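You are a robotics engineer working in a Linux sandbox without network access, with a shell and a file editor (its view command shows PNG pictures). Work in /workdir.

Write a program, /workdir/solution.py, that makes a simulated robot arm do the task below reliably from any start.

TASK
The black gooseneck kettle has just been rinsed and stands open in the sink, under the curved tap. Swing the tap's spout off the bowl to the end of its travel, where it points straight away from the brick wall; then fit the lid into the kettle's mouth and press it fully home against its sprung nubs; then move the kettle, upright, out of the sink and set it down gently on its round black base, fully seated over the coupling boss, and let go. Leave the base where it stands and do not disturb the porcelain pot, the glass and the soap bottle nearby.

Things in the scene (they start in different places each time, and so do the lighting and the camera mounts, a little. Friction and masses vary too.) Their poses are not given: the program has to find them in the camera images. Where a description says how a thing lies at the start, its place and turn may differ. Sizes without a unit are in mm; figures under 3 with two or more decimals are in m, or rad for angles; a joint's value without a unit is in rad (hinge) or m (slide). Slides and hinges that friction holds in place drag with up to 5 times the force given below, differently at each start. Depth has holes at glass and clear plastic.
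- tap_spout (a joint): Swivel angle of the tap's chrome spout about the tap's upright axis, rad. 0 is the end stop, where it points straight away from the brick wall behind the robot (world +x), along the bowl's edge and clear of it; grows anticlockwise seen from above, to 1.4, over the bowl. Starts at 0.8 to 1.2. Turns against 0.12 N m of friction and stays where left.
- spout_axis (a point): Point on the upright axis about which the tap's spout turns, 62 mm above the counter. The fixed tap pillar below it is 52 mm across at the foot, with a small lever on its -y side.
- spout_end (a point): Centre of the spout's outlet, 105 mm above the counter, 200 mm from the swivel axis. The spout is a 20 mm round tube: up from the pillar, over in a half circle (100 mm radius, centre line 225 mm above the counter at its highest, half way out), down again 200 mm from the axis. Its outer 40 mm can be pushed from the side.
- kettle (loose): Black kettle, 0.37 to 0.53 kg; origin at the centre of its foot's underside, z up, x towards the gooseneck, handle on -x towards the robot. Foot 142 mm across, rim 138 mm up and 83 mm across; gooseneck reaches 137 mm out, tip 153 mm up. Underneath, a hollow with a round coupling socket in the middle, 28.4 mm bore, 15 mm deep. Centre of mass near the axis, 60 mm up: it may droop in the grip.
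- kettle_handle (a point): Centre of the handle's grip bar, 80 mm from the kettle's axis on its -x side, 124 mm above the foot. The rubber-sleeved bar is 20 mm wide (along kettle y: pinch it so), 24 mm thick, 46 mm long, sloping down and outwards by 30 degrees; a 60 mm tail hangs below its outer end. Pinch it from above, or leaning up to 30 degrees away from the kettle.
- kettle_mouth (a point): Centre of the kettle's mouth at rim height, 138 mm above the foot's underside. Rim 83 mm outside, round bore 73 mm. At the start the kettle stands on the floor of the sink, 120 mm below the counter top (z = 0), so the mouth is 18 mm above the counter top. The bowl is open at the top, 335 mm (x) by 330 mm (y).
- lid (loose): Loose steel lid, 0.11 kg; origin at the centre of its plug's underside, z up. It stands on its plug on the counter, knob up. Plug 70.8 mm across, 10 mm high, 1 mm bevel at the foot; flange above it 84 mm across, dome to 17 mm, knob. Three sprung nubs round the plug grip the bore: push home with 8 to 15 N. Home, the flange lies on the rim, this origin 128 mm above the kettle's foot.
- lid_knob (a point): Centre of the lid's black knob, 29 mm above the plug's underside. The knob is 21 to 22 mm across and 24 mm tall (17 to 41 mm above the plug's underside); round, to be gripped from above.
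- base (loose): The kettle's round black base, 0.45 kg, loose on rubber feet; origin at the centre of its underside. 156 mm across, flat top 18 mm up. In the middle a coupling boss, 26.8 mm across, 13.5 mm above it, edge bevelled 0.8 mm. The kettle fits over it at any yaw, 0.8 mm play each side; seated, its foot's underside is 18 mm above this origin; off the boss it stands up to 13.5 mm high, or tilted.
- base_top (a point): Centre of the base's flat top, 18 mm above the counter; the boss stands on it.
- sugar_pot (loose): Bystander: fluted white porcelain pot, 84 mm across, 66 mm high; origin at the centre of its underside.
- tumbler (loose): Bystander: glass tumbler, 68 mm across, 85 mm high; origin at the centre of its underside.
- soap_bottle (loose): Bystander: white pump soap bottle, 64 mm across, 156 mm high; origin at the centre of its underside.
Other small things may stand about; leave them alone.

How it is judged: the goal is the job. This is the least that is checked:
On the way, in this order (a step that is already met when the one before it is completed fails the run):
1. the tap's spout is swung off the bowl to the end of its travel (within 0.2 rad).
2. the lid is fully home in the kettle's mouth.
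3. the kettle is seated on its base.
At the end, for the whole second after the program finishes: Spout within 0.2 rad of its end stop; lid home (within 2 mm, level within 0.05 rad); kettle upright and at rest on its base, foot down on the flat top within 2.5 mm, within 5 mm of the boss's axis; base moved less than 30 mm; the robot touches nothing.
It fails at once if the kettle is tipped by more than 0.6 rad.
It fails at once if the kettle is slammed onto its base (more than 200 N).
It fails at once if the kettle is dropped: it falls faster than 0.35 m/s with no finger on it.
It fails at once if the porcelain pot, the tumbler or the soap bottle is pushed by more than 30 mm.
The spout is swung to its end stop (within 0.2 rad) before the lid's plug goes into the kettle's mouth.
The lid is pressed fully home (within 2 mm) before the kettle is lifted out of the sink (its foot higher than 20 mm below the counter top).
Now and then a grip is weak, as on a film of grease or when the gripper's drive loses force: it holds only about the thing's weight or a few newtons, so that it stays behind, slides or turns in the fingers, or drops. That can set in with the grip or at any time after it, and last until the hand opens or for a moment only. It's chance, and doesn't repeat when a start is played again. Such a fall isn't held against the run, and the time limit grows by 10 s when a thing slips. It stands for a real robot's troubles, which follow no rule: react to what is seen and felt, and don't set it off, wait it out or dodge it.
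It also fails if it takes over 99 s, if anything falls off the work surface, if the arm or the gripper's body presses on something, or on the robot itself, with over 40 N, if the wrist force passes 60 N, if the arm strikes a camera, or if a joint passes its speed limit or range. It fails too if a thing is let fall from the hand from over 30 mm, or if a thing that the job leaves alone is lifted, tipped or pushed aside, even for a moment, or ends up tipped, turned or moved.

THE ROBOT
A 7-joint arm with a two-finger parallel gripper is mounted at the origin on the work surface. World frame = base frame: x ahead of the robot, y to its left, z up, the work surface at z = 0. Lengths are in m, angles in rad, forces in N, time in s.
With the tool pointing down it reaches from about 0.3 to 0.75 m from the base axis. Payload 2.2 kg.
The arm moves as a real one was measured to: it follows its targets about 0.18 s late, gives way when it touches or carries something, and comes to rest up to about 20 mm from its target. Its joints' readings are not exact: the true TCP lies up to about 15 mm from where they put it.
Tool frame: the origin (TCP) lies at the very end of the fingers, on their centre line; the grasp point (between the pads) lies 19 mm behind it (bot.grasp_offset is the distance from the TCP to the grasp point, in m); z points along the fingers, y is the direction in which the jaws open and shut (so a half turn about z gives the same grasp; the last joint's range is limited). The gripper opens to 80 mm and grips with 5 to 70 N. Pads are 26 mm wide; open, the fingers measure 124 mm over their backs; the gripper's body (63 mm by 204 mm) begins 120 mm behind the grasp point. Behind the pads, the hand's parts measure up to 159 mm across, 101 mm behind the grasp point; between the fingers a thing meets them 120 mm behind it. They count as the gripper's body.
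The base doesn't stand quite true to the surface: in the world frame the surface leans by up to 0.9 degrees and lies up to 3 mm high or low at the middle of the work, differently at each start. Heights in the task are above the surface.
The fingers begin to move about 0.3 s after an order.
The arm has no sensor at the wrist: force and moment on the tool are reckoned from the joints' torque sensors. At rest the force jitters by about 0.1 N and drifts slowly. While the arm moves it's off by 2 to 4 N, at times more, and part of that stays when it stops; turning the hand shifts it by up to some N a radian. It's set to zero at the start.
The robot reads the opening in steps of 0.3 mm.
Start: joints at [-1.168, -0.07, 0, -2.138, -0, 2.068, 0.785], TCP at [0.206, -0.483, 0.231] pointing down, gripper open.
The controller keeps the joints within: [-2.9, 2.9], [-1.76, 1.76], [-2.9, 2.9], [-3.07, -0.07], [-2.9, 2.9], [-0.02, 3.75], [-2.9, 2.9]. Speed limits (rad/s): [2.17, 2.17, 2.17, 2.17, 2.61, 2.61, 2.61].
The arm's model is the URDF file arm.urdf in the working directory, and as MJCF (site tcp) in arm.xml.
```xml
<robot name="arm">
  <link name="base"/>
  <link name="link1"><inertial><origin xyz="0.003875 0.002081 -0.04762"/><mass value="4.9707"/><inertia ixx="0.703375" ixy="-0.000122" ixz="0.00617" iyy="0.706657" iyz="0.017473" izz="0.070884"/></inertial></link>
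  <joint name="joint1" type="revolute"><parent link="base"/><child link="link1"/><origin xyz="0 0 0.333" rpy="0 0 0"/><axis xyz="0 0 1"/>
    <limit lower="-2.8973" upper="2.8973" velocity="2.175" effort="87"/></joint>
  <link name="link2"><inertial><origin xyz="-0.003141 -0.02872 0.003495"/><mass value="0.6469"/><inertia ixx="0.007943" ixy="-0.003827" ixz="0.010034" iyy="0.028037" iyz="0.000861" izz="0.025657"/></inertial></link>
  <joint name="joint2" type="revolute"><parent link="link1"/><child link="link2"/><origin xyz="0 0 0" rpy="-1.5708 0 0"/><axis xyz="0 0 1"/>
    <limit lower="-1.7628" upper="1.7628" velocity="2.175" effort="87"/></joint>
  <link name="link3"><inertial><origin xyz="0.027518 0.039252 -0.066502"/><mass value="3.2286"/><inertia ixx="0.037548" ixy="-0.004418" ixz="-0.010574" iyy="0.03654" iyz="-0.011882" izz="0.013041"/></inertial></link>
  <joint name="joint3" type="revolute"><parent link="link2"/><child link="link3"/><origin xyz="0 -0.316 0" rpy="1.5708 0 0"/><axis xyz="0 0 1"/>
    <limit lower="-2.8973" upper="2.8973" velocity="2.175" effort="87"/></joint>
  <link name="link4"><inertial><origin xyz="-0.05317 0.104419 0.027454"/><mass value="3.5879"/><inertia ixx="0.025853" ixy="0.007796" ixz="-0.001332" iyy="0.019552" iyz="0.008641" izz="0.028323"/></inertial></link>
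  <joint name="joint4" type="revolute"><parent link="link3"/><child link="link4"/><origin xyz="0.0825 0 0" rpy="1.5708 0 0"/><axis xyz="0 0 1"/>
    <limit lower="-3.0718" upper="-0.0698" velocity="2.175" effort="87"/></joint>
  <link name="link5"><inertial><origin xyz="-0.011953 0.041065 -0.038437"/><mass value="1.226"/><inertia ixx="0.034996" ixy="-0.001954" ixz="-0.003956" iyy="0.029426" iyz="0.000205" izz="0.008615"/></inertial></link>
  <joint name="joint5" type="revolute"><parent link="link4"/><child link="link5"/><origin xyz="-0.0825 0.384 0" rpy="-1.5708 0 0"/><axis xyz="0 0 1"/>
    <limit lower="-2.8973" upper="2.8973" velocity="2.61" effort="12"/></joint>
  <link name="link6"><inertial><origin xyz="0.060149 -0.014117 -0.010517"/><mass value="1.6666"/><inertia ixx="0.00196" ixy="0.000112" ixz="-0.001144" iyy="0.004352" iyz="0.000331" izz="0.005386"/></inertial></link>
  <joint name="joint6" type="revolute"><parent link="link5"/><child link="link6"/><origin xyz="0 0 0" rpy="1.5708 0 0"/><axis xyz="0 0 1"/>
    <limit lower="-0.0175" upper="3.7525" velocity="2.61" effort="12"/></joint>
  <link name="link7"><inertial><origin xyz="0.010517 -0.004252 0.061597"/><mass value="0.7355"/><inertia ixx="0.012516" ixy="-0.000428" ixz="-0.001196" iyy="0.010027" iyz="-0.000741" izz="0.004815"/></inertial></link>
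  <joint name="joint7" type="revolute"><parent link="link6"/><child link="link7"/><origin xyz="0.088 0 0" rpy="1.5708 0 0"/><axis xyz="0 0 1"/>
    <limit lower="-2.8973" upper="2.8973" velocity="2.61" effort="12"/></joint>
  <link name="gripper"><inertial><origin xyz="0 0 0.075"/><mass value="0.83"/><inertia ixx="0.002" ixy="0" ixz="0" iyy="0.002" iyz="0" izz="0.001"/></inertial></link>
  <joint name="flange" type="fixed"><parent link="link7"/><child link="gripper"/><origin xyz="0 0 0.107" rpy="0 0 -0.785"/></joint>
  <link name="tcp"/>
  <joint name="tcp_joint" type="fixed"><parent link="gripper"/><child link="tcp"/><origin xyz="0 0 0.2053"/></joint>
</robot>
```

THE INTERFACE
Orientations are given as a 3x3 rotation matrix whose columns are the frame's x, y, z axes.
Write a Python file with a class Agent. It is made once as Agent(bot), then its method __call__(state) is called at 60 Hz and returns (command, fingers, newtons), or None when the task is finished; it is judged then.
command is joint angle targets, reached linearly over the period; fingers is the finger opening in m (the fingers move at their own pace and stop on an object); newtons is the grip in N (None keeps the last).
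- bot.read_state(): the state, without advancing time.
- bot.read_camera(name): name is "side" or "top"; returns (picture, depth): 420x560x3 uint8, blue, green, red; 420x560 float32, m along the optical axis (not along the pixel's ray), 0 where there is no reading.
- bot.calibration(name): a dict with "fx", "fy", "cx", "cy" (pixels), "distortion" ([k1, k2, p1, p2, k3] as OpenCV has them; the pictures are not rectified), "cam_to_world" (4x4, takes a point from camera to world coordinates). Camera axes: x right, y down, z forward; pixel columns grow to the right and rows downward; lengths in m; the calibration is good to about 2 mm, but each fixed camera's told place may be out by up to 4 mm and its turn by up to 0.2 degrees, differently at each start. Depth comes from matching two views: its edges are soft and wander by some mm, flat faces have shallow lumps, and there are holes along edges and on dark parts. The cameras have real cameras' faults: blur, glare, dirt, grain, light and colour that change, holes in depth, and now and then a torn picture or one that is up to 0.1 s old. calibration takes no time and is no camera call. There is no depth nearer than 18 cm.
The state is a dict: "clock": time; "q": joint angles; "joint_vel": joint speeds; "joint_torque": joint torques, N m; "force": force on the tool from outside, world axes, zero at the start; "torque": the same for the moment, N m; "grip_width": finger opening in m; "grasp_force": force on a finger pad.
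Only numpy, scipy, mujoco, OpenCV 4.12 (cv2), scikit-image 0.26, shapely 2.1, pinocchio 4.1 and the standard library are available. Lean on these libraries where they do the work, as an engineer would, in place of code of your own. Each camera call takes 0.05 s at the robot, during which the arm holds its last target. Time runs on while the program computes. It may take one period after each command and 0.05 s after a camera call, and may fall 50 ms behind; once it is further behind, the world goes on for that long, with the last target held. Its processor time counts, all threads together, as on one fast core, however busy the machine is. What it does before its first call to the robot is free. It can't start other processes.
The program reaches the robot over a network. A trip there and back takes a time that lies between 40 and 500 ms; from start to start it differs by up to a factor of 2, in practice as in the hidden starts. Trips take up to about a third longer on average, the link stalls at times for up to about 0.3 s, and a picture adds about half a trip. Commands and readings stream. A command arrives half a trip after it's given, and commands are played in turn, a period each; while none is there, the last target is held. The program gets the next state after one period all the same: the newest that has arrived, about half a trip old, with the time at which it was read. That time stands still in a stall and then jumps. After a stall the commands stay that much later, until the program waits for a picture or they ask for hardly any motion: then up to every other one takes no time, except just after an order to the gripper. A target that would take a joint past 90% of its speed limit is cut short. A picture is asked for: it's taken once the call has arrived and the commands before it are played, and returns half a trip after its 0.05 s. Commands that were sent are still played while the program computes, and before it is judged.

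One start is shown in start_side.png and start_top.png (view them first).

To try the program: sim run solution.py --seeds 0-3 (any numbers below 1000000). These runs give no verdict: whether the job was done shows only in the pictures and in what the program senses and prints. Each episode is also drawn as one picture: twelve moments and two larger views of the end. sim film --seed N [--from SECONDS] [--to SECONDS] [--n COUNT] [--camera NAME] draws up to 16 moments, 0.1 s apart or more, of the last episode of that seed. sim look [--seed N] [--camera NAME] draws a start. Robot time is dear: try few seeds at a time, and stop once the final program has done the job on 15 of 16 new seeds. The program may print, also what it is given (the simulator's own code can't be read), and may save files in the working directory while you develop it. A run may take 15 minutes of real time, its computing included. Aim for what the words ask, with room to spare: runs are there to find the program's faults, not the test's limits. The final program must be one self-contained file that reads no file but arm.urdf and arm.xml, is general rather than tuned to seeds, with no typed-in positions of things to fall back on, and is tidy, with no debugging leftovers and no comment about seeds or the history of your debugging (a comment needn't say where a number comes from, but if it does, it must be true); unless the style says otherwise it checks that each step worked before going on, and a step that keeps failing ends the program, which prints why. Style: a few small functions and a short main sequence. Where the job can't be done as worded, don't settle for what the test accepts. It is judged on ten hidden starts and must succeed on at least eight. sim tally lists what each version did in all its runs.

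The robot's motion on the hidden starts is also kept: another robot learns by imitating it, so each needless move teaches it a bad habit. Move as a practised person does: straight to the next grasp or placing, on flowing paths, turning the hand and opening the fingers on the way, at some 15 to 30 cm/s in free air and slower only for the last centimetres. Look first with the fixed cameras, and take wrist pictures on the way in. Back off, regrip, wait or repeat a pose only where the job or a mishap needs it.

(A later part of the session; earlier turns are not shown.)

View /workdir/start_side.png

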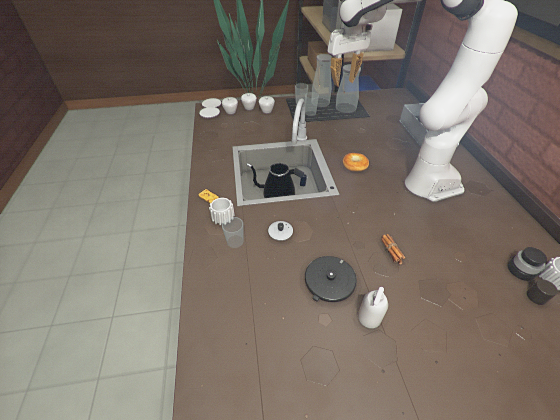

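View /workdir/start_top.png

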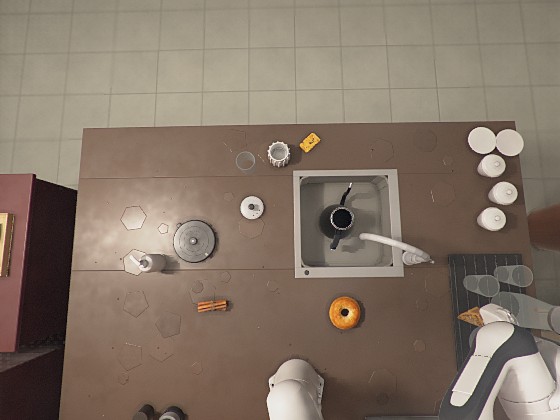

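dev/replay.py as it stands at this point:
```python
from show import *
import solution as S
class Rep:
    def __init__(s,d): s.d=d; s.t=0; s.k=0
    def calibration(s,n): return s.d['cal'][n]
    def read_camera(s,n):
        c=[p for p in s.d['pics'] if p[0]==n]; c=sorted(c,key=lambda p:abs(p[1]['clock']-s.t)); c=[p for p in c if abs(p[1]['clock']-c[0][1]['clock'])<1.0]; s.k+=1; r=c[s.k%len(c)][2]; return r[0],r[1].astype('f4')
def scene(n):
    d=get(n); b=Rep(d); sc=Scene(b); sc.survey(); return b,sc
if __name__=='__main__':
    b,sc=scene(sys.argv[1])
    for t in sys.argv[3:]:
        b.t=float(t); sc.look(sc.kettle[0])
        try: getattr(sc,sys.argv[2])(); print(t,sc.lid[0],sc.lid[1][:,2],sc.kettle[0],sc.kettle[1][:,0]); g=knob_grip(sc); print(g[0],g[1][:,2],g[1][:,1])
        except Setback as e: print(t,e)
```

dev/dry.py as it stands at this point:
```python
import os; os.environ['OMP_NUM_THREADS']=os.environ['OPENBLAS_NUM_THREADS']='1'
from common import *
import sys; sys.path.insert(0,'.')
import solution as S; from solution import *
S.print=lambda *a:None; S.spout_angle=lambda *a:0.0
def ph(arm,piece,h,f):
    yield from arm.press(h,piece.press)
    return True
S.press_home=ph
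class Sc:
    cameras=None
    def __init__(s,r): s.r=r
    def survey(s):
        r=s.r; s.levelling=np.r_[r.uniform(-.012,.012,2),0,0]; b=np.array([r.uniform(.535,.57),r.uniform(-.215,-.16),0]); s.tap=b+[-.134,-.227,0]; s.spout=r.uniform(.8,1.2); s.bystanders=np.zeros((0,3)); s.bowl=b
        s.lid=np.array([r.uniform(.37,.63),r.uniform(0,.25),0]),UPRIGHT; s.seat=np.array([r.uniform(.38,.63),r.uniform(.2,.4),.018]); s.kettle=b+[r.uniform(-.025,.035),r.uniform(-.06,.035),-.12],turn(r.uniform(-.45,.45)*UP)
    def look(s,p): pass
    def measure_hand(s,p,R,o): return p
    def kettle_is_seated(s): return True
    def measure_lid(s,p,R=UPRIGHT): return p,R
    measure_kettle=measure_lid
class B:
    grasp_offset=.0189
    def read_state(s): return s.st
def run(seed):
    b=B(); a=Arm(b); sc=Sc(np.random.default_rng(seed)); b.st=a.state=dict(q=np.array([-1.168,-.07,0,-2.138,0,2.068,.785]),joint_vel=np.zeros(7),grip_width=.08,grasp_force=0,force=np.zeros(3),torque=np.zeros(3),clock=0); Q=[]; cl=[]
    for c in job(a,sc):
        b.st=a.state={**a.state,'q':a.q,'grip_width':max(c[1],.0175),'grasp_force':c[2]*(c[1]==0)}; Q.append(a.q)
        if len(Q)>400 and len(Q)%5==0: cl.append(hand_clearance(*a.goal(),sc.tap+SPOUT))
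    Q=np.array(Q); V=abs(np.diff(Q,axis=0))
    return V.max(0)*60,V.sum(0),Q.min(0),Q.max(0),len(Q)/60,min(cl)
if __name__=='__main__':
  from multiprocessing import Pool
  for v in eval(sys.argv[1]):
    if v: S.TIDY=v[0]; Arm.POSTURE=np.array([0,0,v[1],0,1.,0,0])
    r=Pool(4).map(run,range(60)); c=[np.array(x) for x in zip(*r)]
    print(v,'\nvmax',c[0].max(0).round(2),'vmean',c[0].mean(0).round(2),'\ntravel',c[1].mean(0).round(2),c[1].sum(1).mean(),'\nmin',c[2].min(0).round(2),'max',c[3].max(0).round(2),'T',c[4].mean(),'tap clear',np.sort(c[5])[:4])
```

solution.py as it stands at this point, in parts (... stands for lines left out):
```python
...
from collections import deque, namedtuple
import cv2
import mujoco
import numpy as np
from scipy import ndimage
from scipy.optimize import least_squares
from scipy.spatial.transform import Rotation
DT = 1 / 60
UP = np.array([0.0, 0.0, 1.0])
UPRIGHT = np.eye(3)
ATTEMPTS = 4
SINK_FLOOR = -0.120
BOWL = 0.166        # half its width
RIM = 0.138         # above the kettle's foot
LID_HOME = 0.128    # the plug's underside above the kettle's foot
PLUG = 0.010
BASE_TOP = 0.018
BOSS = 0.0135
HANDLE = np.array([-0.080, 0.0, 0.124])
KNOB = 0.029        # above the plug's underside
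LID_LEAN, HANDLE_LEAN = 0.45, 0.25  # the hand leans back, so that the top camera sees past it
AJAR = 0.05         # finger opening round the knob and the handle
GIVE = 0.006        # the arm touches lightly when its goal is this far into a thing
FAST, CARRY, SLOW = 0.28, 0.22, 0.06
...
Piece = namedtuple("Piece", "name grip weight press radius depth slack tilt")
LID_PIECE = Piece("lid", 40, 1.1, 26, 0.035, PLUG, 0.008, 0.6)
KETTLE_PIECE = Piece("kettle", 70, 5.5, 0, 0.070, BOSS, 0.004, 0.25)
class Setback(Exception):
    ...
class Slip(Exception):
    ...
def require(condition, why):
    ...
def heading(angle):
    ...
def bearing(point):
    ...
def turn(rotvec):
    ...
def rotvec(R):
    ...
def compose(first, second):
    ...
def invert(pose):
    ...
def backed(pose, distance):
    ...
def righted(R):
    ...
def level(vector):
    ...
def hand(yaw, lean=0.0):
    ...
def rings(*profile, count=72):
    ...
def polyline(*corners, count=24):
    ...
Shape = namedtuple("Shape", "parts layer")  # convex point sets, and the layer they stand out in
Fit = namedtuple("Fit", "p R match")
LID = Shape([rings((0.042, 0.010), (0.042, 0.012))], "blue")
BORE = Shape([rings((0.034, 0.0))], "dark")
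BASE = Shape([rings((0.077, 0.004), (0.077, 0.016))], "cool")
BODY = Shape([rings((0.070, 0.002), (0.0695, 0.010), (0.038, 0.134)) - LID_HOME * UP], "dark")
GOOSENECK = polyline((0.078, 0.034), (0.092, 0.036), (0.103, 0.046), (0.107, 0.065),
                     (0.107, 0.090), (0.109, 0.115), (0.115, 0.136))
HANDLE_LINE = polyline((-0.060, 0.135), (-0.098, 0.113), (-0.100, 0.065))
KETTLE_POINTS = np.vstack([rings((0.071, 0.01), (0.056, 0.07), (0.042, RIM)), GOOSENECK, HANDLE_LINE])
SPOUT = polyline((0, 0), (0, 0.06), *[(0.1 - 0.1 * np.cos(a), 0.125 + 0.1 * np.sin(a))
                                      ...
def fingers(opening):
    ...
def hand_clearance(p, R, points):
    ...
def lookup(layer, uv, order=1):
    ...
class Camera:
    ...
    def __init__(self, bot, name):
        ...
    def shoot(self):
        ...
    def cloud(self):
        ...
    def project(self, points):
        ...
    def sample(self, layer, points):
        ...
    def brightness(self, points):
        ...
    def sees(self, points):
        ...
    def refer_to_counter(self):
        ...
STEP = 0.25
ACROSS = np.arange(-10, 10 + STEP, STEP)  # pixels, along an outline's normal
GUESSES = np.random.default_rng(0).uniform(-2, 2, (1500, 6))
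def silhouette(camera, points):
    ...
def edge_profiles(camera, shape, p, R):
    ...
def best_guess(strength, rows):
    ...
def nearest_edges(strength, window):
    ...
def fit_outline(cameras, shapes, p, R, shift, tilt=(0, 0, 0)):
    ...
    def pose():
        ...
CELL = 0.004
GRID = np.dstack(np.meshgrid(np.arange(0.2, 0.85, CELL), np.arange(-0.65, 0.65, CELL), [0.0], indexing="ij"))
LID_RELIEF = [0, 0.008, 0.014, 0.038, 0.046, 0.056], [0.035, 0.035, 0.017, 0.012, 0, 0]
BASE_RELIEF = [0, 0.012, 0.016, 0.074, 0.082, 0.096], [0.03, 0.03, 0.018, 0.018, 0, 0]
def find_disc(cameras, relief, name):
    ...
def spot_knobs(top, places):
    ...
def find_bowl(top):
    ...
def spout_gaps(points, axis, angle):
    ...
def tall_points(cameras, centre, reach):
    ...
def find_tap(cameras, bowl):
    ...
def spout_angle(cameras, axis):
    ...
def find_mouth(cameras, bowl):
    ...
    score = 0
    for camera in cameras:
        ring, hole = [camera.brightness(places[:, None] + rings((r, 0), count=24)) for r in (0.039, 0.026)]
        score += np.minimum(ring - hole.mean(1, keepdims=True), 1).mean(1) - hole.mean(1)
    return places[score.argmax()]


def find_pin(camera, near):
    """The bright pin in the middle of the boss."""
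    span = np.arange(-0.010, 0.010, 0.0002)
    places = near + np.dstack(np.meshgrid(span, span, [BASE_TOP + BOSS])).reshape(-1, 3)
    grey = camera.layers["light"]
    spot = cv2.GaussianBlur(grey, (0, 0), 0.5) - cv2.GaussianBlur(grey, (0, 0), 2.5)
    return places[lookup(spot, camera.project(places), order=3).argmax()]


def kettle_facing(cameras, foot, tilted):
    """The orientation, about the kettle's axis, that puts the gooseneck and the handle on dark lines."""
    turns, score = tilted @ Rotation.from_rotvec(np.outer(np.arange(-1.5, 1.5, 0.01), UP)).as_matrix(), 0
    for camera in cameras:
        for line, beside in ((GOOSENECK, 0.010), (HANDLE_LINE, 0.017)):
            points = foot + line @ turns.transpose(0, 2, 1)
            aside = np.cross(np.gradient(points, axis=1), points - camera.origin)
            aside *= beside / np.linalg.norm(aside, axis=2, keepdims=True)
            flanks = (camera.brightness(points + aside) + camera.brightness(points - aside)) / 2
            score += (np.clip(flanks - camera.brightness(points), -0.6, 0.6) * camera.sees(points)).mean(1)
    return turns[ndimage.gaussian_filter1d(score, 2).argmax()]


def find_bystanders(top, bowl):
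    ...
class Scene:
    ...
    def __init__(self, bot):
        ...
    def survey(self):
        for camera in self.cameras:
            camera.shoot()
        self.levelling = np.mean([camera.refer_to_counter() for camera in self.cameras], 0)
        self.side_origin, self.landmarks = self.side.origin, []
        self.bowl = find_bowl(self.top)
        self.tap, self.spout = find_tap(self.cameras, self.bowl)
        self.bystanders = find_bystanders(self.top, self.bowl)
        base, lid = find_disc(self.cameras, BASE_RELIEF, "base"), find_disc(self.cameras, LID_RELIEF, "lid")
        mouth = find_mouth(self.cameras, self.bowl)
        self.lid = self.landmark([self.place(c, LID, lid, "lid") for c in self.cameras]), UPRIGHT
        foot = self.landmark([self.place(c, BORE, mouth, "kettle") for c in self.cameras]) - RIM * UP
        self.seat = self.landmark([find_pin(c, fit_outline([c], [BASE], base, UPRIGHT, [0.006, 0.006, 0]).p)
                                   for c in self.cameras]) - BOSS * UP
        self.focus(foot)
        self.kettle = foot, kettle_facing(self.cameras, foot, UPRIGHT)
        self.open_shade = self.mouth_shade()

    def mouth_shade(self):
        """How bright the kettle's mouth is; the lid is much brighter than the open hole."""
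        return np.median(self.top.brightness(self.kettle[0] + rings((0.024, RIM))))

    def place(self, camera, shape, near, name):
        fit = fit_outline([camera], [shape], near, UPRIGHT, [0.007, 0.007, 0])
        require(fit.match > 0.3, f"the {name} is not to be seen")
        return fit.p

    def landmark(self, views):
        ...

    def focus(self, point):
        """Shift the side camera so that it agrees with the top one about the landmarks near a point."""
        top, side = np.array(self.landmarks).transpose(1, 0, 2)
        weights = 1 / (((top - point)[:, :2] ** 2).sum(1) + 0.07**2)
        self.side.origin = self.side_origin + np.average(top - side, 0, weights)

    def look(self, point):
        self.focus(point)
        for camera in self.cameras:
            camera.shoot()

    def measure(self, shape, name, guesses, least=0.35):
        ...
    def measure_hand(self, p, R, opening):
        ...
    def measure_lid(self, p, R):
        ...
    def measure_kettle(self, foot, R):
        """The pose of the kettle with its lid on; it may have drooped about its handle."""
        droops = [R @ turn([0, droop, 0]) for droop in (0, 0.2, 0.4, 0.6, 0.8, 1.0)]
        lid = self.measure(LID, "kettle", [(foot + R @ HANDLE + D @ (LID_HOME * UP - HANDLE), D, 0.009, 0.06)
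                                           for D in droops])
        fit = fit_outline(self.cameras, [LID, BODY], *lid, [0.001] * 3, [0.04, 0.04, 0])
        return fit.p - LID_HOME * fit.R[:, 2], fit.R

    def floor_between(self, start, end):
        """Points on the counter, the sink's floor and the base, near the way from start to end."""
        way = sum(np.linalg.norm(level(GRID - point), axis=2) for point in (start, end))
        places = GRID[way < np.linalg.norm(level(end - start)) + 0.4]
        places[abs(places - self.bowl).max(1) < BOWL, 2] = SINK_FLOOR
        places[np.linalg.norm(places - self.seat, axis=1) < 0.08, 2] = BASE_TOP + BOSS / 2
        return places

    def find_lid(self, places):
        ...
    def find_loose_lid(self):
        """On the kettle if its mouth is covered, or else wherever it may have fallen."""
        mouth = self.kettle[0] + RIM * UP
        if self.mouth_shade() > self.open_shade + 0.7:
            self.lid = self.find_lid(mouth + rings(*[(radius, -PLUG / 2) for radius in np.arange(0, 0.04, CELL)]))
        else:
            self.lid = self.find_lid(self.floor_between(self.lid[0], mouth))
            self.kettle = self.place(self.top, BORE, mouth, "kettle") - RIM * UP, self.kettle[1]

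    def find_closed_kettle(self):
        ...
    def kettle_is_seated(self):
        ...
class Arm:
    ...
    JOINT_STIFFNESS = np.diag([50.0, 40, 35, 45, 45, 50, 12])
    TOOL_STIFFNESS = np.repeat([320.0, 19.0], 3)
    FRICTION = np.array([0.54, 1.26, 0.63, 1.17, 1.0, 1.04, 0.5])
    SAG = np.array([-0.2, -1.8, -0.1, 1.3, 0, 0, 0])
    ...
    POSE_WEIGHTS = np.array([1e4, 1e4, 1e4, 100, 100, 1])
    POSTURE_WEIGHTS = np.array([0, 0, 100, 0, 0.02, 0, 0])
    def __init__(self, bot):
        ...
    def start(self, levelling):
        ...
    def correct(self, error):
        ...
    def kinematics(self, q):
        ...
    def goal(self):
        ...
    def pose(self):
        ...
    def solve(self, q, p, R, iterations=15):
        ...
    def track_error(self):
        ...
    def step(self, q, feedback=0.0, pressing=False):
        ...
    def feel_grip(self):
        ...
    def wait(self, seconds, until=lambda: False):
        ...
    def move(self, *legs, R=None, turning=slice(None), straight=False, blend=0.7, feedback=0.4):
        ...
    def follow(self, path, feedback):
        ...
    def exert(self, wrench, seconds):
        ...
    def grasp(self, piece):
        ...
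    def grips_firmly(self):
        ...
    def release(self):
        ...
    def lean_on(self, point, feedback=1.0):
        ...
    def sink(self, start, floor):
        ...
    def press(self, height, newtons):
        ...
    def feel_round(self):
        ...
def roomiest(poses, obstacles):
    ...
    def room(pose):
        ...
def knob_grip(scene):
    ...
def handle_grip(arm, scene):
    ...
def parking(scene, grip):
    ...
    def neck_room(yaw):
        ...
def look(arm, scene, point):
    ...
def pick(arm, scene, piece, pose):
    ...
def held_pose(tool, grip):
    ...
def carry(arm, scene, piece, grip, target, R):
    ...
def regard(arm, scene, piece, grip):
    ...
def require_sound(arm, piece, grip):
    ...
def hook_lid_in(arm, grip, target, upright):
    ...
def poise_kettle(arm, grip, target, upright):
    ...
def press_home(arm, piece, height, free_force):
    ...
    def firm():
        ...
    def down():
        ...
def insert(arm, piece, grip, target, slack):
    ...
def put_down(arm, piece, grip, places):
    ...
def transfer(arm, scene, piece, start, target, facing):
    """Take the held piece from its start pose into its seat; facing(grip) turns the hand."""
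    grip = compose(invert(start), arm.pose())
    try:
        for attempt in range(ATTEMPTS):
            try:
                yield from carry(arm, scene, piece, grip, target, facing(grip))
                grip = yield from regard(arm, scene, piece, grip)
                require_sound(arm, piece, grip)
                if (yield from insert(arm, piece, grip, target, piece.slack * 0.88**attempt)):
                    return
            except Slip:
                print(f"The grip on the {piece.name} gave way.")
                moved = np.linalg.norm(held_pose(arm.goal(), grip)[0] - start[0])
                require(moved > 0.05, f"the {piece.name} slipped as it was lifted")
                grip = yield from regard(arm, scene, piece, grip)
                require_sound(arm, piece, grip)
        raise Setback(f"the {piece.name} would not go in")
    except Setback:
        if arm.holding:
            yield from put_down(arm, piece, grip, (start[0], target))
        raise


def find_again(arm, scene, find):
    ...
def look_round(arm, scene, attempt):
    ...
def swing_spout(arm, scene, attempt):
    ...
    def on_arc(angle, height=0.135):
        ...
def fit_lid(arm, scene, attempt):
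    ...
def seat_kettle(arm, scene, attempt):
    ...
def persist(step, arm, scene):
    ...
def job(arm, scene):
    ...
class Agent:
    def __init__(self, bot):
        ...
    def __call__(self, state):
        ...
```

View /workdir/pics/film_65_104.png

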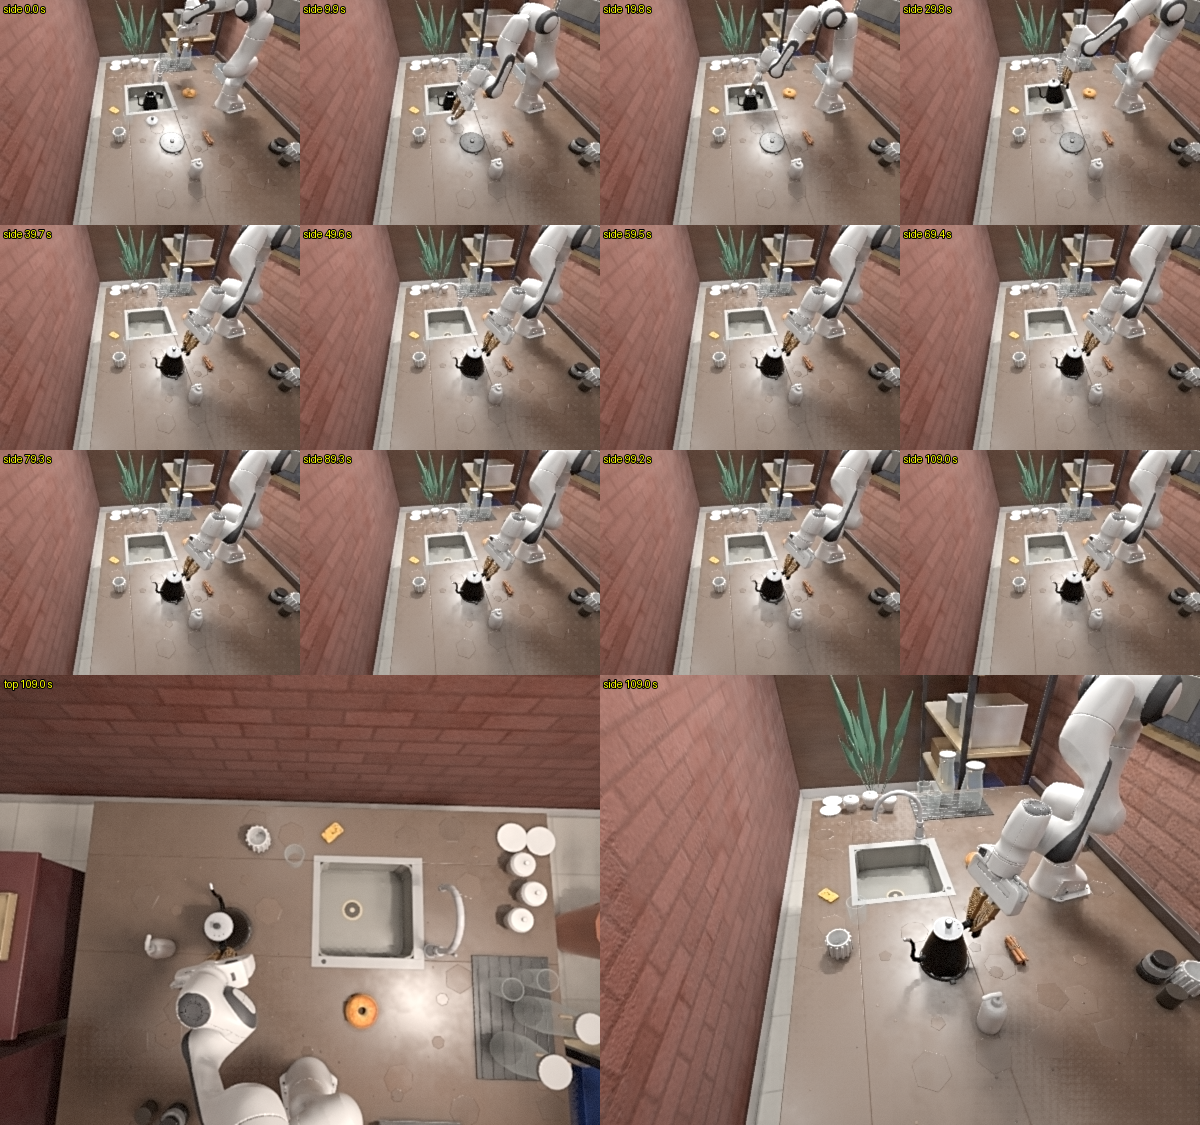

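```bash
cd /workdir && (cat solution.py dev/wrap.py; cat <<'EOF'
def job(arm, scene):
    yield from look_round(arm, scene, 0)
    print([1e3*(a-b) for a,b in scene.landmarks], scene.seat)
EOF
) > dev/sv.py && sim run dev/sv.py --seeds 104 | tee /tmp/o.txt; cat > dev/pins.py <<'EOF'
from replay import *
def pin_tiles(sc,tag):
    base=find_disc(sc.cameras,BASE_RELIEF,'base'); out=[]; sc.side.origin=sc.side_origin
    for c,pin in zip(sc.cameras,sc.landmarks[2]):
        c.pic=c.bot.read_camera(c.name)[0]
        f=fit_outline([c],[BASE],base,UPRIGHT,[.006,.006,0])
        a=tile(c,[BASE],f.p,f.R,size=300,text=f'{tag} m={f.match:.2f} pin-ring {np.round(1e3*(pin-f.p)[:2],1)}')
        uv=c.project(pin); x,y=np.int32(uv)-12; b=cv2.resize(c.pic[y:y+24,x:x+24],(300,300),interpolation=cv2.INTER_CUBIC); cv2.drawMarker(b,tuple(np.int32((uv-[x,y]+.5)*12.5)),(0,0,255),markerSize=10)
        out+=[a,b]
    return out
if __name__=='__main__':
    ts=[]
    for n in sys.argv[1:]:
        b,sc=scene(n); print(n,[np.round(1e3*(a-c)[:2],1) for a,c in sc.landmarks]); ts+=pin_tiles(sc,n)
    sheet(ts,4)
EOF
python dev/pins.py $(grep -o "log .*" /tmp/o.txt | cut -d_ -f2) 14357 18185 19176
```

View /tmp/b.png

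```text
seed 104: ran (2.43 s, 0.32 s of it while the program computed)
  peaks (forces smoothed over 0.04 s; joint_speed as a share of its limit): {'wrist_N': 0.05, 'joint_speed': 0.0}
  printed:
    [1.0] [array([ 1.399, -1.001,  0.   ]), array([ 3.435, -1.931,  0.   ]), array([-1.036, -8.934,  0.   ])] [0.479 0.287 0.018]
    log 1799225087_32428
seed 104 drawn, picture: /workdir/pics/film_66_104.png
1 run
32428 [array([ 1.4, -1. ]), array([ 3.4, -1.9]), array([-1. , -8.9])]
14357 [array([ 1. , -1.6]), array([ 0.8, -1.6]), array([ 0.8, -2. ])]
18185 [array([-1.6, -4.7]), array([-3.3, -7.8]), array([-4.1, -3.9])]
19176 [array([-4.4,  6.7]), array([-4.9,  8.8]), array([-4.8,  6. ])]
```

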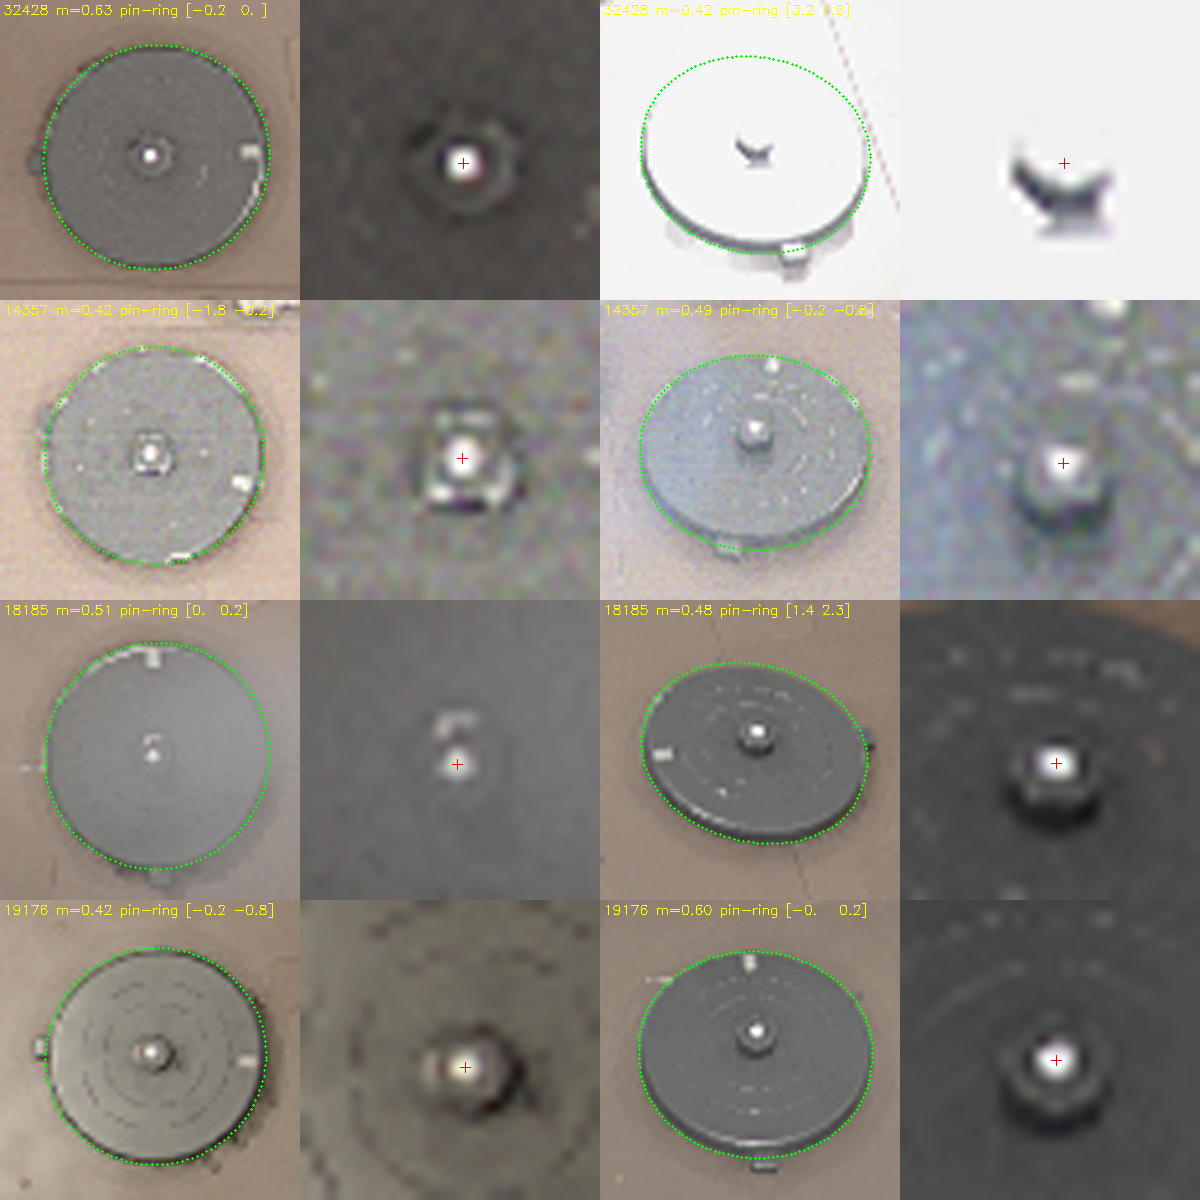

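```bash
cd /workdir && cat > dev/pinstat.py <<'EOF'
import os; os.environ['OMP_NUM_THREADS']=os.environ['OPENBLAS_NUM_THREADS']='1'
from replay import *
def one(f):
    d=pickle.load(open(f,'rb'))
    if not isinstance(d,dict) or 'cal' not in d: return f+' ? '+str(type(d))+str(list(d)[:8] if isinstance(d,dict) else '')
    try:
        b=Rep(d); sc=Scene(b); sc.survey()
    except Exception as e: return f+' '+repr(e)
    base=find_disc(sc.cameras,BASE_RELIEF,'base'); sc.side.origin=sc.side_origin; s=f[-10:-4]
    for c,pin in zip(sc.cameras,sc.landmarks[2]):
        fit=fit_outline([c],[BASE],base,UPRIGHT,[.006,.006,0]); g=c.layers['light']
        con=c.sample(g,pin[None])[0]-np.quantile(c.sample(g,pin+rings((0.009,0),count=12)),.8)
        s+=f' | con {con:4.0f} m {fit.match:.2f} d {np.round(1e3*(pin-fit.p)[:2],1)}'
    return s+' '+str(np.round(1e3*np.array([a-c for a,c in sc.landmarks])[:,:2],1).tolist())
from multiprocessing import Pool
for s in Pool(4).map(one,sorted(glob.glob('dev/data/r_*.pkl'))+sorted(glob.glob('dev/data/g_*.pkl'))[:1]): print(s)
EOF
python dev/pinstat.py; cat dev/common.py | head -30
```

```text
_10045 | con   98 m 0.66 d [-0.2 -0. ] | con   91 m 0.46 d [-0.  -0.1] [[-0.9, 7.0], [-0.9, 5.4], [-1.0, 6.2]]
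_10044 | con   65 m 0.58 d [-0.6  0.8] | con  109 m 0.46 d [-0.8  0. ] [[-0.3, -4.4], [-1.5, -5.9], [-0.1, -2.3]]
_12948 | con   96 m 0.63 d [ 0.  -0.2] | con  118 m 0.41 d [0.4 0.8] [[-2.8, -4.7], [-2.4, -5.1], [-3.4, -5.1]]
_12945 | con   85 m 0.38 d [ 0.3 -0.1] | con  109 m 0.45 d [0.5 1.1] [[-2.5, -5.2], [-2.1, -5.4], [-2.5, -4.8]]
_12947 | con   91 m 0.45 d [-0.7 -1.8] | con   81 m 0.23 d [ 0.9 -0.4] [[-0.5, 4.9], [-2.4, 5.3], [0.1, 3.5]]
_12944 | con   66 m 0.58 d [-0.4  0.8] | con  109 m 0.46 d [-0.8  0. ] [[-0.2, -4.4], [-1.5, -5.9], [0.0, -2.2]]
_18919 | con  103 m 0.61 d [-0.4 -0.2] | con  110 m 0.51 d [0.4 0.2] [[-3.5, -3.6], [-3.7, -4.6], [-3.3, -3.5]]
_18922 | con   66 m 0.61 d [ 0.2 -0.8] | con   28 m 0.41 d [0.4 0. ] [[-0.0, -0.3], [0.3, -2.6], [-1.0, 0.1]]
_18921 | con  101 m 0.25 d [0.2 0.4] | con  104 m 0.36 d [ 0. -1.] [[0.4, -4.8], [0.2, -4.9], [-0.6, -4.8]]
_18920 | con   67 m 0.60 d [ 0.2 -0.4] | con   80 m 0.42 d [1.2 1. ] [[-2.1, -0.0], [-3.5, 0.7], [-0.8, -1.3]]
_22964 | con   97 m 0.61 d [ 0.  -0.2] | con  102 m 0.62 d [-0.4 -0.4] [[-5.6, -1.2], [-5.8, -1.7], [-4.4, -1.4]]
_22961 | con   51 m 0.34 d [0. 1.] | con  102 m 0.69 d [0.2 0.6] [[4.3, 3.5], [2.3, 2.3], [4.7, 3.0]]
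_22969 | con   56 m 0.51 d [0.4 1.6] | con   75 m 0.46 d [0.4 0. ] [[-9.8, 0.0], [-10.4, -1.7], [-8.9, 0.4]]
_26493 | con   89 m 0.37 d [-0.1 -0.4] | con  101 m 0.47 d [ 0.3 -0.7] [[5.5, 5.0], [4.9, 4.7], [5.4, 4.3]]
_26733 | con   98 m 0.58 d [-0. -0.] | con   98 m 0.57 d [-0.  -0.2] [[-4.4, 7.8], [-4.3, 9.5], [-2.5, 5.5]]
_24312 | con  104 m 0.60 d [ 0.  -0.8] | con   74 m 0.55 d [ 0.4 -1. ] [[-1.5, 5.2], [-4.2, 4.3], [-2.7, 3.8]]
_30149 | con   99 m 0.43 d [ 0.5 -0.3] | con   71 m 0.39 d [-0.1 -0.6] [[-3.9, 1.8], [-5.5, -3.1], [-5.1, 2.3]]
_28420 | con   88 m 0.64 d [-0.2  0. ] | con   90 m 0.45 d [-1.  -1.7] [[-1.4, -4.7], [-1.3, -7.8], [-1.2, -4.4]]
0_8129 | con   89 m 0.63 d [-0.2  0. ] | con   89 m 0.46 d [-0.8 -1.6] [[-1.3, -4.6], [-1.3, -7.7], [-1.3, -4.4]]
8_8128 | con  104 m 0.60 d [ 0.  -0.8] | con   74 m 0.55 d [ 0.4 -1. ] [[-1.5, 5.2], [-4.2, 4.3], [-2.7, 3.8]]
_11354 | con   88 m 0.63 d [-0.4  0. ] | con   88 m 0.46 d [-1.  -1.7] [[-1.4, -4.8], [-1.3, -7.9], [-1.4, -4.5]]
_11352 | con  106 m 0.64 d [ 0.  -0.6] | con   71 m 0.52 d [ 0.2 -0.8] [[-1.4, 5.2], [-4.2, 4.9], [-2.6, 3.9]]
_14356 | con   98 m 0.61 d [-0.2 -0.2] | con   93 m 0.48 d [-0.8 -0. ] [[-2.3, 6.1], [-2.7, 4.5], [-2.4, 4.0]]
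_14361 | con   82 m 0.50 d [-0.4 -1. ] | con   43 m 0.27 d [ 0.8 -1. ] [[-2.8, 1.7], [-3.3, -0.6], [-2.8, 0.4]]
_14353 | con   82 m 0.49 d [ 0.4 -0.8] | con   98 m 0.27 d [-0.  -0.7] [[-6.3, -5.9], [-6.2, -9.6], [-7.3, -4.9]]
_14357 | con   76 m 0.42 d [-1.8 -0.2] | con   70 m 0.49 d [-0.2 -0.8] [[1.0, -1.6], [0.8, -1.6], [0.8, -2.0]]
_18185 | con   51 m 0.51 d [0.  0.2] | con  107 m 0.48 d [1.4 2.3] [[-1.6, -4.7], [-3.3, -7.8], [-4.1, -3.9]]
_18029 | con   94 m 0.61 d [-0.8 -0.8] | con   91 m 0.24 d [ 0.1 -3.1] [[7.1, 3.1], [7.2, 1.1], [6.5, 4.2]]
_18315 | con   98 m 0.64 d [0. 0.] | con  103 m 0.47 d [-0.2 -1.2] [[1.0, -1.9], [-0.8, -3.9], [1.1, -1.2]]
_19176 | con   80 m 0.42 d [-0.2 -0.8] | con  120 m 0.60 d [-0.   0.2] [[-4.4, 6.7], [-4.9, 8.8], [-4.8, 6.0]]
_28309 | con   89 m 0.65 d [0. 0.] | con   88 m 0.46 d [-1.  -1.8] [[-1.4, -4.8], [-1.4, -8.0], [-1.2, -4.5]]
_28310 | con   75 m 0.45 d [-1.8 -0.2] | con   70 m 0.48 d [-0.2  0.2] [[0.8, -1.5], [0.7, -1.6], [0.6, -2.1]]
_32654 | con   87 m 0.41 d [0.7 0.6] | con   80 m 0.42 d [-0.7 -1.3] [[-4.0, 5.0], [-5.6, 4.5], [-3.5, 3.8]]
2_7329 | con   87 m 0.41 d [0.7 0.6] | con   80 m 0.42 d [-0.7 -1.3] [[-4.0, 5.0], [-5.6, 4.5], [-3.5, 3.8]]
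8_8412 | con   90 m 0.40 d [0.7 0.7] | con   79 m 0.42 d [-0.7 -1.3] [[-4.0, 5.0], [-5.5, 4.7], [-3.4, 3.7]]
2_9555 | con   95 m 0.61 d [-0.4 -0. ] | con  122 m 0.54 d [-0.6 -0.6] [[7.9, 3.2], [6.8, 5.1], [6.9, 0.2]]
_12553 | con   88 m 0.41 d [0.9 0.3] | con   79 m 0.41 d [-1.  -1.2] [[-4.0, 5.0], [-5.5, 4.5], [-3.3, 3.8]]
_14431 | con   95 m 0.61 d [-0.4 -0. ] | con  122 m 0.54 d [-0.6 -0.6] [[7.9, 3.2], [6.8, 5.1], [6.9, 0.2]]
_16597 | con   87 m 0.41 d [0.7 0.6] | con   80 m 0.42 d [-0.7 -1.3] [[-4.0, 5.0], [-5.6, 4.5], [-3.5, 3.8]]
_32428 | con  104 m 0.63 d [-0.2  0. ] | con   -4 m 0.42 d [3.2 7.6] [[1.4, -1.0], [3.4, -1.9], [-1.0, -8.9]]
dev/data/g_1799217199.773_975.pkl KeyError('pics')
import pickle,glob,numpy as np,cv2
np.set_printoptions(precision=4,suppress=True,linewidth=180)
fs=sorted(glob.glob('/workdir/dev/data/g_*'))
def load(i): return pickle.load(open(fs[i],'rb'))
def K(c): return np.array([[c['fx'],0,c['cx']],[0,c['fy'],c['cy']],[0,0,1]])
def cloud(c,depth):
    u,v=np.meshgrid(np.arange(560.),np.arange(420.))
    r=cv2.undistortPoints(np.stack([u,v],-1).reshape(-1,1,2),K(c),c['distortion']).reshape(420,560,2)
    p=np.dstack([r,np.ones((420,560))])*depth[...,None]
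    T=c['cam_to_world']
    P=p@T[:3,:3].T+T[:3,3]; P[depth==0]=np.nan
    return P
def cmap(z,lo,hi):
    a=cv2.applyColorMap(np.uint8(np.clip(np.nan_to_num((z-lo)/(hi-lo)),0,1)*255),cv2.COLORMAP_TURBO); a[np.isnan(z)]=0; return a
def proj(c,P):
    T=np.linalg.inv(c['cam_to_world']); p=P.reshape(-1,3)@T[:3,:3].T+T[:3,3]
    return cv2.projectPoints(p,np.zeros(3),np.zeros(3),K(c),c['distortion'])[0].reshape(P.shape[:-1]+(2,))
def plane(P):
    Q=P.reshape(-1,3); Q=Q[(abs(Q[:,2])<0.02)&(Q[:,0]>0.15)&(Q[:,0]<0.8)&(abs(Q[:,1])<0.5)]
    A=np.c_[Q[:,0]-0.5,Q[:,1],np.ones(len(Q))]; m=np.ones(len(Q),bool)
    for t in(0.012,0.008,0.006,0.006):
        w=np.linalg.lstsq(A[m],Q[m,2],rcond=None)[0]; m=abs(A@w-Q[:,2])<t
    return w
def plot(series,path,w=1700,h=190):
    """series: list of (title,t,[ys])"""
    cols=[(0,0,220),(0,150,0),(220,0,0),(0,160,200),(160,0,160),(120,120,0),(0,0,0)]
    out=[]
    for title,t,ys in series:
        a=np.full((h,w,3),255,'u1'); ys=[np.asarray(y) for y in ys]; lo=min(np.nanmin(y) for y in ys); hi=max(np.nanmax(y) for y in ys)+1e-9
        X=lambda t_:(60+(t_-t[0])/(t[-1]-t[0])*(w-70)); Y=lambda y:(h-15-(y-lo)/(hi-lo)*(h-25))
```

```bash
cd /workdir && cp solution.py dev/v22.py && python - <<'EOF'
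s=open('solution.py').read()
def rep(a,b):
    global s
    assert s.count(a)==1,a
    s=s.replace(a,b)
def between(a,b,new):
    global s
    i=s.index(a); j=s.index(b,i); s=s[:i]+new+s[j:]
between("def find_pin(","def kettle_facing",'''def find_outline(camera, shape, near):
    """Where one camera puts an upright shape at a known height, or None if it does not show."""
    fit = fit_outline([camera], [shape], near, UPRIGHT, [0.007, 0.007, 0])
    return fit.p if fit.match > 0.4 else None


def find_boss(camera, near):
    """The boss's top, by the bright pin in it or, where glare hides that, by the base's outline; or None."""
    base = fit_outline([camera], [BASE], near, UPRIGHT, [0.006, 0.006, 0])
    middle, span, grey = base.p + (BASE_TOP + BOSS) * UP, np.arange(-0.010, 0.010, 0.0002), camera.layers["light"]
    places = middle + np.dstack(np.meshgrid(span, span, [0.0])).reshape(-1, 3)
    spot = cv2.GaussianBlur(grey, (0, 0), 0.5) - cv2.GaussianBlur(grey, (0, 0), 2.5)
    pin = places[lookup(spot, camera.project(places), order=3).argmax()]
    if np.quantile(camera.sample(grey, pin[None]) - camera.sample(grey, pin + rings((0.009, 0), count=12)), 0.2) > 20:
        return pin
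    return middle if base.match > 0.3 else None


''')
between("        self.side_origin, self.landmarks = self.side.origin, []","    def look(self",'''        self.side_origin = self.side.origin
        self.bowl = find_bowl(self.top)
        self.tap, self.spout = find_tap(self.cameras, self.bowl)
        self.bystanders = find_bystanders(self.top, self.bowl)
        base, lid = find_disc(self.cameras, BASE_RELIEF, "base"), find_disc(self.cameras, LID_RELIEF, "lid")
        mouth = find_mouth(self.cameras, self.bowl)
        views = {"lid": [find_outline(camera, LID, lid) for camera in self.cameras],
                 "kettle": [find_outline(camera, BORE, mouth) for camera in self.cameras],
                 "base": [find_boss(camera, base) for camera in self.cameras]}
        self.landmarks = np.array([pair for pair in views.values() if all(view is not None for view in pair)])
        require(len(self.landmarks), "the cameras see nothing in common")
        lid, mouth, boss = [self.reconcile(name, *pair) for name, pair in views.items()]
        self.lid, self.seat, foot = (lid, UPRIGHT), boss - BOSS * UP, mouth - RIM * UP
        self.focus(foot)
        self.kettle = foot, kettle_facing(self.cameras, foot, UPRIGHT)
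        self.open_shade = self.mouth_shade()

    def discord(self, point):
        """From where the side camera puts the landmarks near a point to where the top camera does."""
        top, side = self.landmarks.transpose(1, 0, 2)
        return np.average(top - side, 0, 1 / (((top - point)[:, :2] ** 2).sum(1) + 0.07**2))

    def reconcile(self, name, top, side):
        require(top is not None or side is not None, f"the {name} is not to be seen")
        return side + self.discord(side) if top is None else top

    def focus(self, point):
        """Shift the side camera so that it agrees with the top one near a point."""
        self.side.origin = self.side_origin + self.discord(point)

''')
rep('''    def floor_between(self''','''    def mouth_shade(self):
        """How bright the kettle's mouth is; the lid is much brighter than the open hole."""
        return np.median(self.top.brightness(self.kettle[0] + rings((0.024, RIM))))

    def floor_between(self''')
rep('''            self.lid = self.find_lid(self.floor_between(self.lid[0], mouth))
            self.kettle = self.place(self.top, BORE, mouth, "kettle") - RIM * UP, self.kettle[1]
''','''            self.lid = self.find_lid(self.floor_between(self.lid[0], mouth))
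            if (mouth := find_outline(self.top, BORE, mouth)) is not None:
                self.kettle = mouth - RIM * UP, self.kettle[1]
''')
rep('''    """Take the held piece from its start pose into its seat; facing(grip) turns the hand."""
    grip = compose(invert(start), arm.pose())
    try:
        for attempt in range(ATTEMPTS):
''','''    """Take the held piece from its start pose into its seat; facing(grip) turns the hand.

    After each miss it is lifted and tried again a little to another side."""
    grip, misses = compose(invert(start), arm.pose()), 0
    try:
        for _ in range(ATTEMPTS):
''')
rep('''                if (yield from insert(arm, piece, grip, target, piece.slack * 0.88**attempt)):
                    return
''','''                aim = target + 0.0035 * (misses > 0) * heading(2 * np.pi * misses / 3 - np.pi / 6)
                if (yield from insert(arm, piece, grip, aim, piece.slack * 0.88**misses)):
                    return
                print(f"The {piece.name} missed its seat.")
                misses += 1
''')
open('solution.py','w').write(s)
EOF
awk 'length>118' solution.py
cat > dev/glare.py <<'EOF'
import os; os.environ['OMP_NUM_THREADS']=os.environ['OPENBLAS_NUM_THREADS']='1'
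from replay import *
import importlib.util; sp=importlib.util.spec_from_file_location('old','dev/v22.py'); old=importlib.util.module_from_spec(sp); sp.loader.exec_module(old)
def summary(sc): return np.r_[sc.lid[0][:2],sc.kettle[0][:2],sc.seat[:2]],np.r_[(sc.focus(sc.seat),sc.side.origin)[1][:2]]
def one(f):
    d=pickle.load(open(f,'rb')); o=old.Scene(Rep(d)); o.survey(); sc=Scene(Rep(d)); sc.survey(); a,b=summary(o),summary(sc); s=f"{f[-10:-4]} n={len(sc.landmarks)} diff {1e3*abs(a[0]-b[0]).max():.1f} tie {np.round(1e3*(b[1]-a[1]),1)}"
    for cam,what in (('top',sc.seat),('side',sc.seat),('top',sc.lid[0]),('side',sc.lid[0])):
        uv=getattr(sc,cam).project(what[None])[0]; yy,xx=np.mgrid[:420,:560]; g=260*np.exp(-((xx-uv[0]-5)**2+(yy-uv[1])**2)/2/45**2)[...,None]
        r=Rep(d); rc=r.read_camera; r.read_camera=lambda n,rc=rc:(lambda x:(np.uint8(np.clip(x[0]+g*(n==cam),0,255)),x[1]))(rc(n))
        try:
            s2=Scene(r); s2.survey(); c=summary(s2); s+=f" | {len(s2.landmarks)} {1e3*abs(c[0]-b[0]).max():.1f} {1e3*abs(c[1]-b[1]).max():.1f}"
        except Setback as e: s+=f' | {e}'
    return s
from multiprocessing import Pool
for s in Pool(4).map(one,sorted(glob.glob('dev/data/r_*.pkl'))): print(s)
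EOF
python dev/glare.py
```

```text
_10045 n=3 diff 0.0 tie [0. 0.] | 2 0.5 0.5 | 2 0.0 0.1 | 2 1.3 0.4 | 2 0.0 1.9
_10044 n=3 diff 0.0 tie [0. 0.] | 2 2.6 2.4 | 2 0.0 2.5 | 2 0.6 0.0 | 2 0.0 0.1
_12948 n=3 diff 0.0 tie [0. 0.] | 2 0.7 0.7 | 2 0.0 0.7 | 2 0.6 0.1 | 2 0.0 0.1
_12945 n=3 diff 0.0 tie [0. 0.] | 2 0.4 0.3 | 2 0.0 0.2 | 2 0.4 0.4 | 2 0.0 1.6
_12947 n=3 diff 0.0 tie [0. 0.] | 2 1.5 1.4 | 2 0.0 1.2 | 2 0.9 0.2 | 2 0.0 0.4
_12944 n=3 diff 0.0 tie [0. 0.] | 2 2.7 2.5 | 2 0.0 2.6 | 2 0.7 0.2 | 2 0.0 0.1
_18919 n=3 diff 0.0 tie [0. 0.] | 2 0.5 0.5 | 2 0.0 0.9 | 2 0.1 0.1 | 2 0.0 0.7
_18922 n=3 diff 0.0 tie [0. 0.] | 2 1.1 1.0 | 2 0.0 1.0 | 2 1.0 0.1 | 2 0.0 0.0
_18921 n=3 diff 0.0 tie [0. 0.] | 2 1.1 1.0 | 2 0.0 0.5 | 2 0.7 0.1 | 1 0.0 0.6
_18920 n=3 diff 0.0 tie [0. 0.] | 2 1.3 1.2 | 2 0.0 2.8 | 2 1.1 0.6 | 2 0.0 1.9
_22964 n=3 diff 0.0 tie [0. 0.] | 2 1.2 1.1 | 2 0.0 1.0 | 2 0.5 0.2 | 2 0.0 0.4
_22961 n=3 diff 0.0 tie [0. 0.] | 1 2.4 2.3 | 2 0.0 1.5 | 1 2.5 2.4 | 2 0.0 0.8
_22969 n=3 diff 0.0 tie [0. 0.] | 1 2.0 2.0 | 2 0.0 0.9 | 1 2.1 2.1 | 2 0.0 1.0
_26493 n=3 diff 0.0 tie [0. 0.] | 2 0.4 0.3 | 1 0.0 0.5 | 2 1.1 0.7 | 2 0.0 1.4
_26733 n=3 diff 0.0 tie [0. 0.] | 2 2.7 2.5 | 2 0.0 2.4 | 2 1.1 0.2 | 2 0.0 0.0
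_24312 n=3 diff 0.0 tie [0. 0.] | 2 1.2 1.0 | 2 0.0 0.9 | 2 1.3 0.1 | 2 0.0 1.7
_30149 n=3 diff 0.0 tie [0. 0.] | 2 1.6 1.6 | 2 0.0 1.5 | 2 1.9 0.1 | 2 0.0 0.3
_28420 n=3 diff 0.0 tie [0. 0.] | 2 1.4 1.3 | 1 0.0 3.2 | 2 0.6 0.6 | 2 0.0 2.1
0_8129 n=3 diff 0.0 tie [0. 0.] | 2 1.3 1.2 | 1 0.0 3.1 | 2 0.6 0.3 | 2 0.0 2.0
8_8128 n=3 diff 0.0 tie [0. 0.] | 2 1.2 1.0 | 2 0.0 0.9 | 2 1.3 0.1 | 2 0.0 1.7
_11354 n=3 diff 0.0 tie [0. 0.] | 2 1.4 1.3 | 1 0.0 3.2 | 2 0.6 0.4 | 1 0.0 3.1
_11352 n=3 diff 0.0 tie [0. 0.] | 2 1.2 1.0 | 2 0.0 1.0 | 2 1.2 0.2 | 2 0.0 0.5
_14356 n=3 diff 0.0 tie [0. 0.] | 2 1.7 1.6 | 2 0.0 1.7 | 2 1.8 0.1 | 2 0.0 0.7
_14361 n=3 diff 0.0 tie [0. 0.] | 2 0.7 0.6 | 2 0.0 0.8 | 2 1.6 0.2 | 2 0.0 0.1
_14353 n=3 diff 0.0 tie [0. 0.] | 2 1.5 1.4 | 2 0.0 1.9 | 2 0.5 0.2 | 1 0.0 4.3
_14357 n=3 diff 0.0 tie [0. 0.] | 1 0.6 0.5 | 1 0.0 0.6 | 2 1.7 1.6 | the cameras see nothing in common
_18185 n=3 diff 0.0 tie [0. 0.] | 2 1.9 1.8 | 2 0.0 1.8 | 2 2.1 0.2 | 2 0.0 0.1
_18029 n=3 diff 0.0 tie [0. 0.] | 2 1.5 1.4 | 2 0.0 1.7 | 2 0.5 0.1 | 2 0.0 0.7
_18315 n=3 diff 0.0 tie [0. 0.] | 2 1.2 1.1 | 2 0.0 1.2 | 2 0.6 0.4 | 2 0.0 0.4
_19176 n=3 diff 0.0 tie [0. 0.] | 2 1.2 1.1 | 2 0.0 0.7 | 2 0.3 0.3 | 2 0.0 0.3
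_28309 n=3 diff 0.0 tie [0. 0.] | 2 1.4 1.3 | 1 0.0 3.4 | 2 0.6 0.4 | 2 0.0 2.2
_28310 n=3 diff 0.0 tie [0. 0.] | 1 0.7 0.6 | 1 0.0 0.9 | 2 1.9 1.8 | 1 0.0 1.9
_32654 n=3 diff 0.0 tie [0. 0.] | 2 1.2 1.1 | 2 0.0 1.1 | 2 0.9 0.2 | 2 0.0 1.9
2_7329 n=3 diff 0.0 tie [0. 0.] | 2 1.2 1.1 | 2 0.0 1.1 | 2 0.9 0.2 | 2 0.0 1.9
8_8412 n=3 diff 0.0 tie [0. 0.] | 2 1.3 1.3 | 2 0.0 1.2 | 2 0.9 0.2 | 2 0.0 1.8
2_9555 n=3 diff 0.0 tie [0. 0.] | 2 3.4 3.2 | 2 0.0 3.0 | 2 1.3 0.3 | 2 0.0 0.4
_12553 n=3 diff 0.0 tie [0. 0.] | 2 1.2 1.1 | 2 0.0 1.1 | 2 0.9 0.1 | 2 0.0 2.0
_14431 n=3 diff 0.0 tie [0. 0.] | 2 3.4 3.2 | 2 0.0 3.0 | 2 1.3 0.3 | 2 0.0 0.4
_16597 n=3 diff 0.0 tie [0. 0.] | 2 1.2 1.1 | 2 0.0 1.1 | 2 0.9 0.2 | 2 0.0 1.9
_32428 n=3 diff 0.0 tie [2.9 6.8] | 2 0.4 0.4 | 1 0.0 1.3 | 2 1.2 0.1 | 1 0.0 2.9
```

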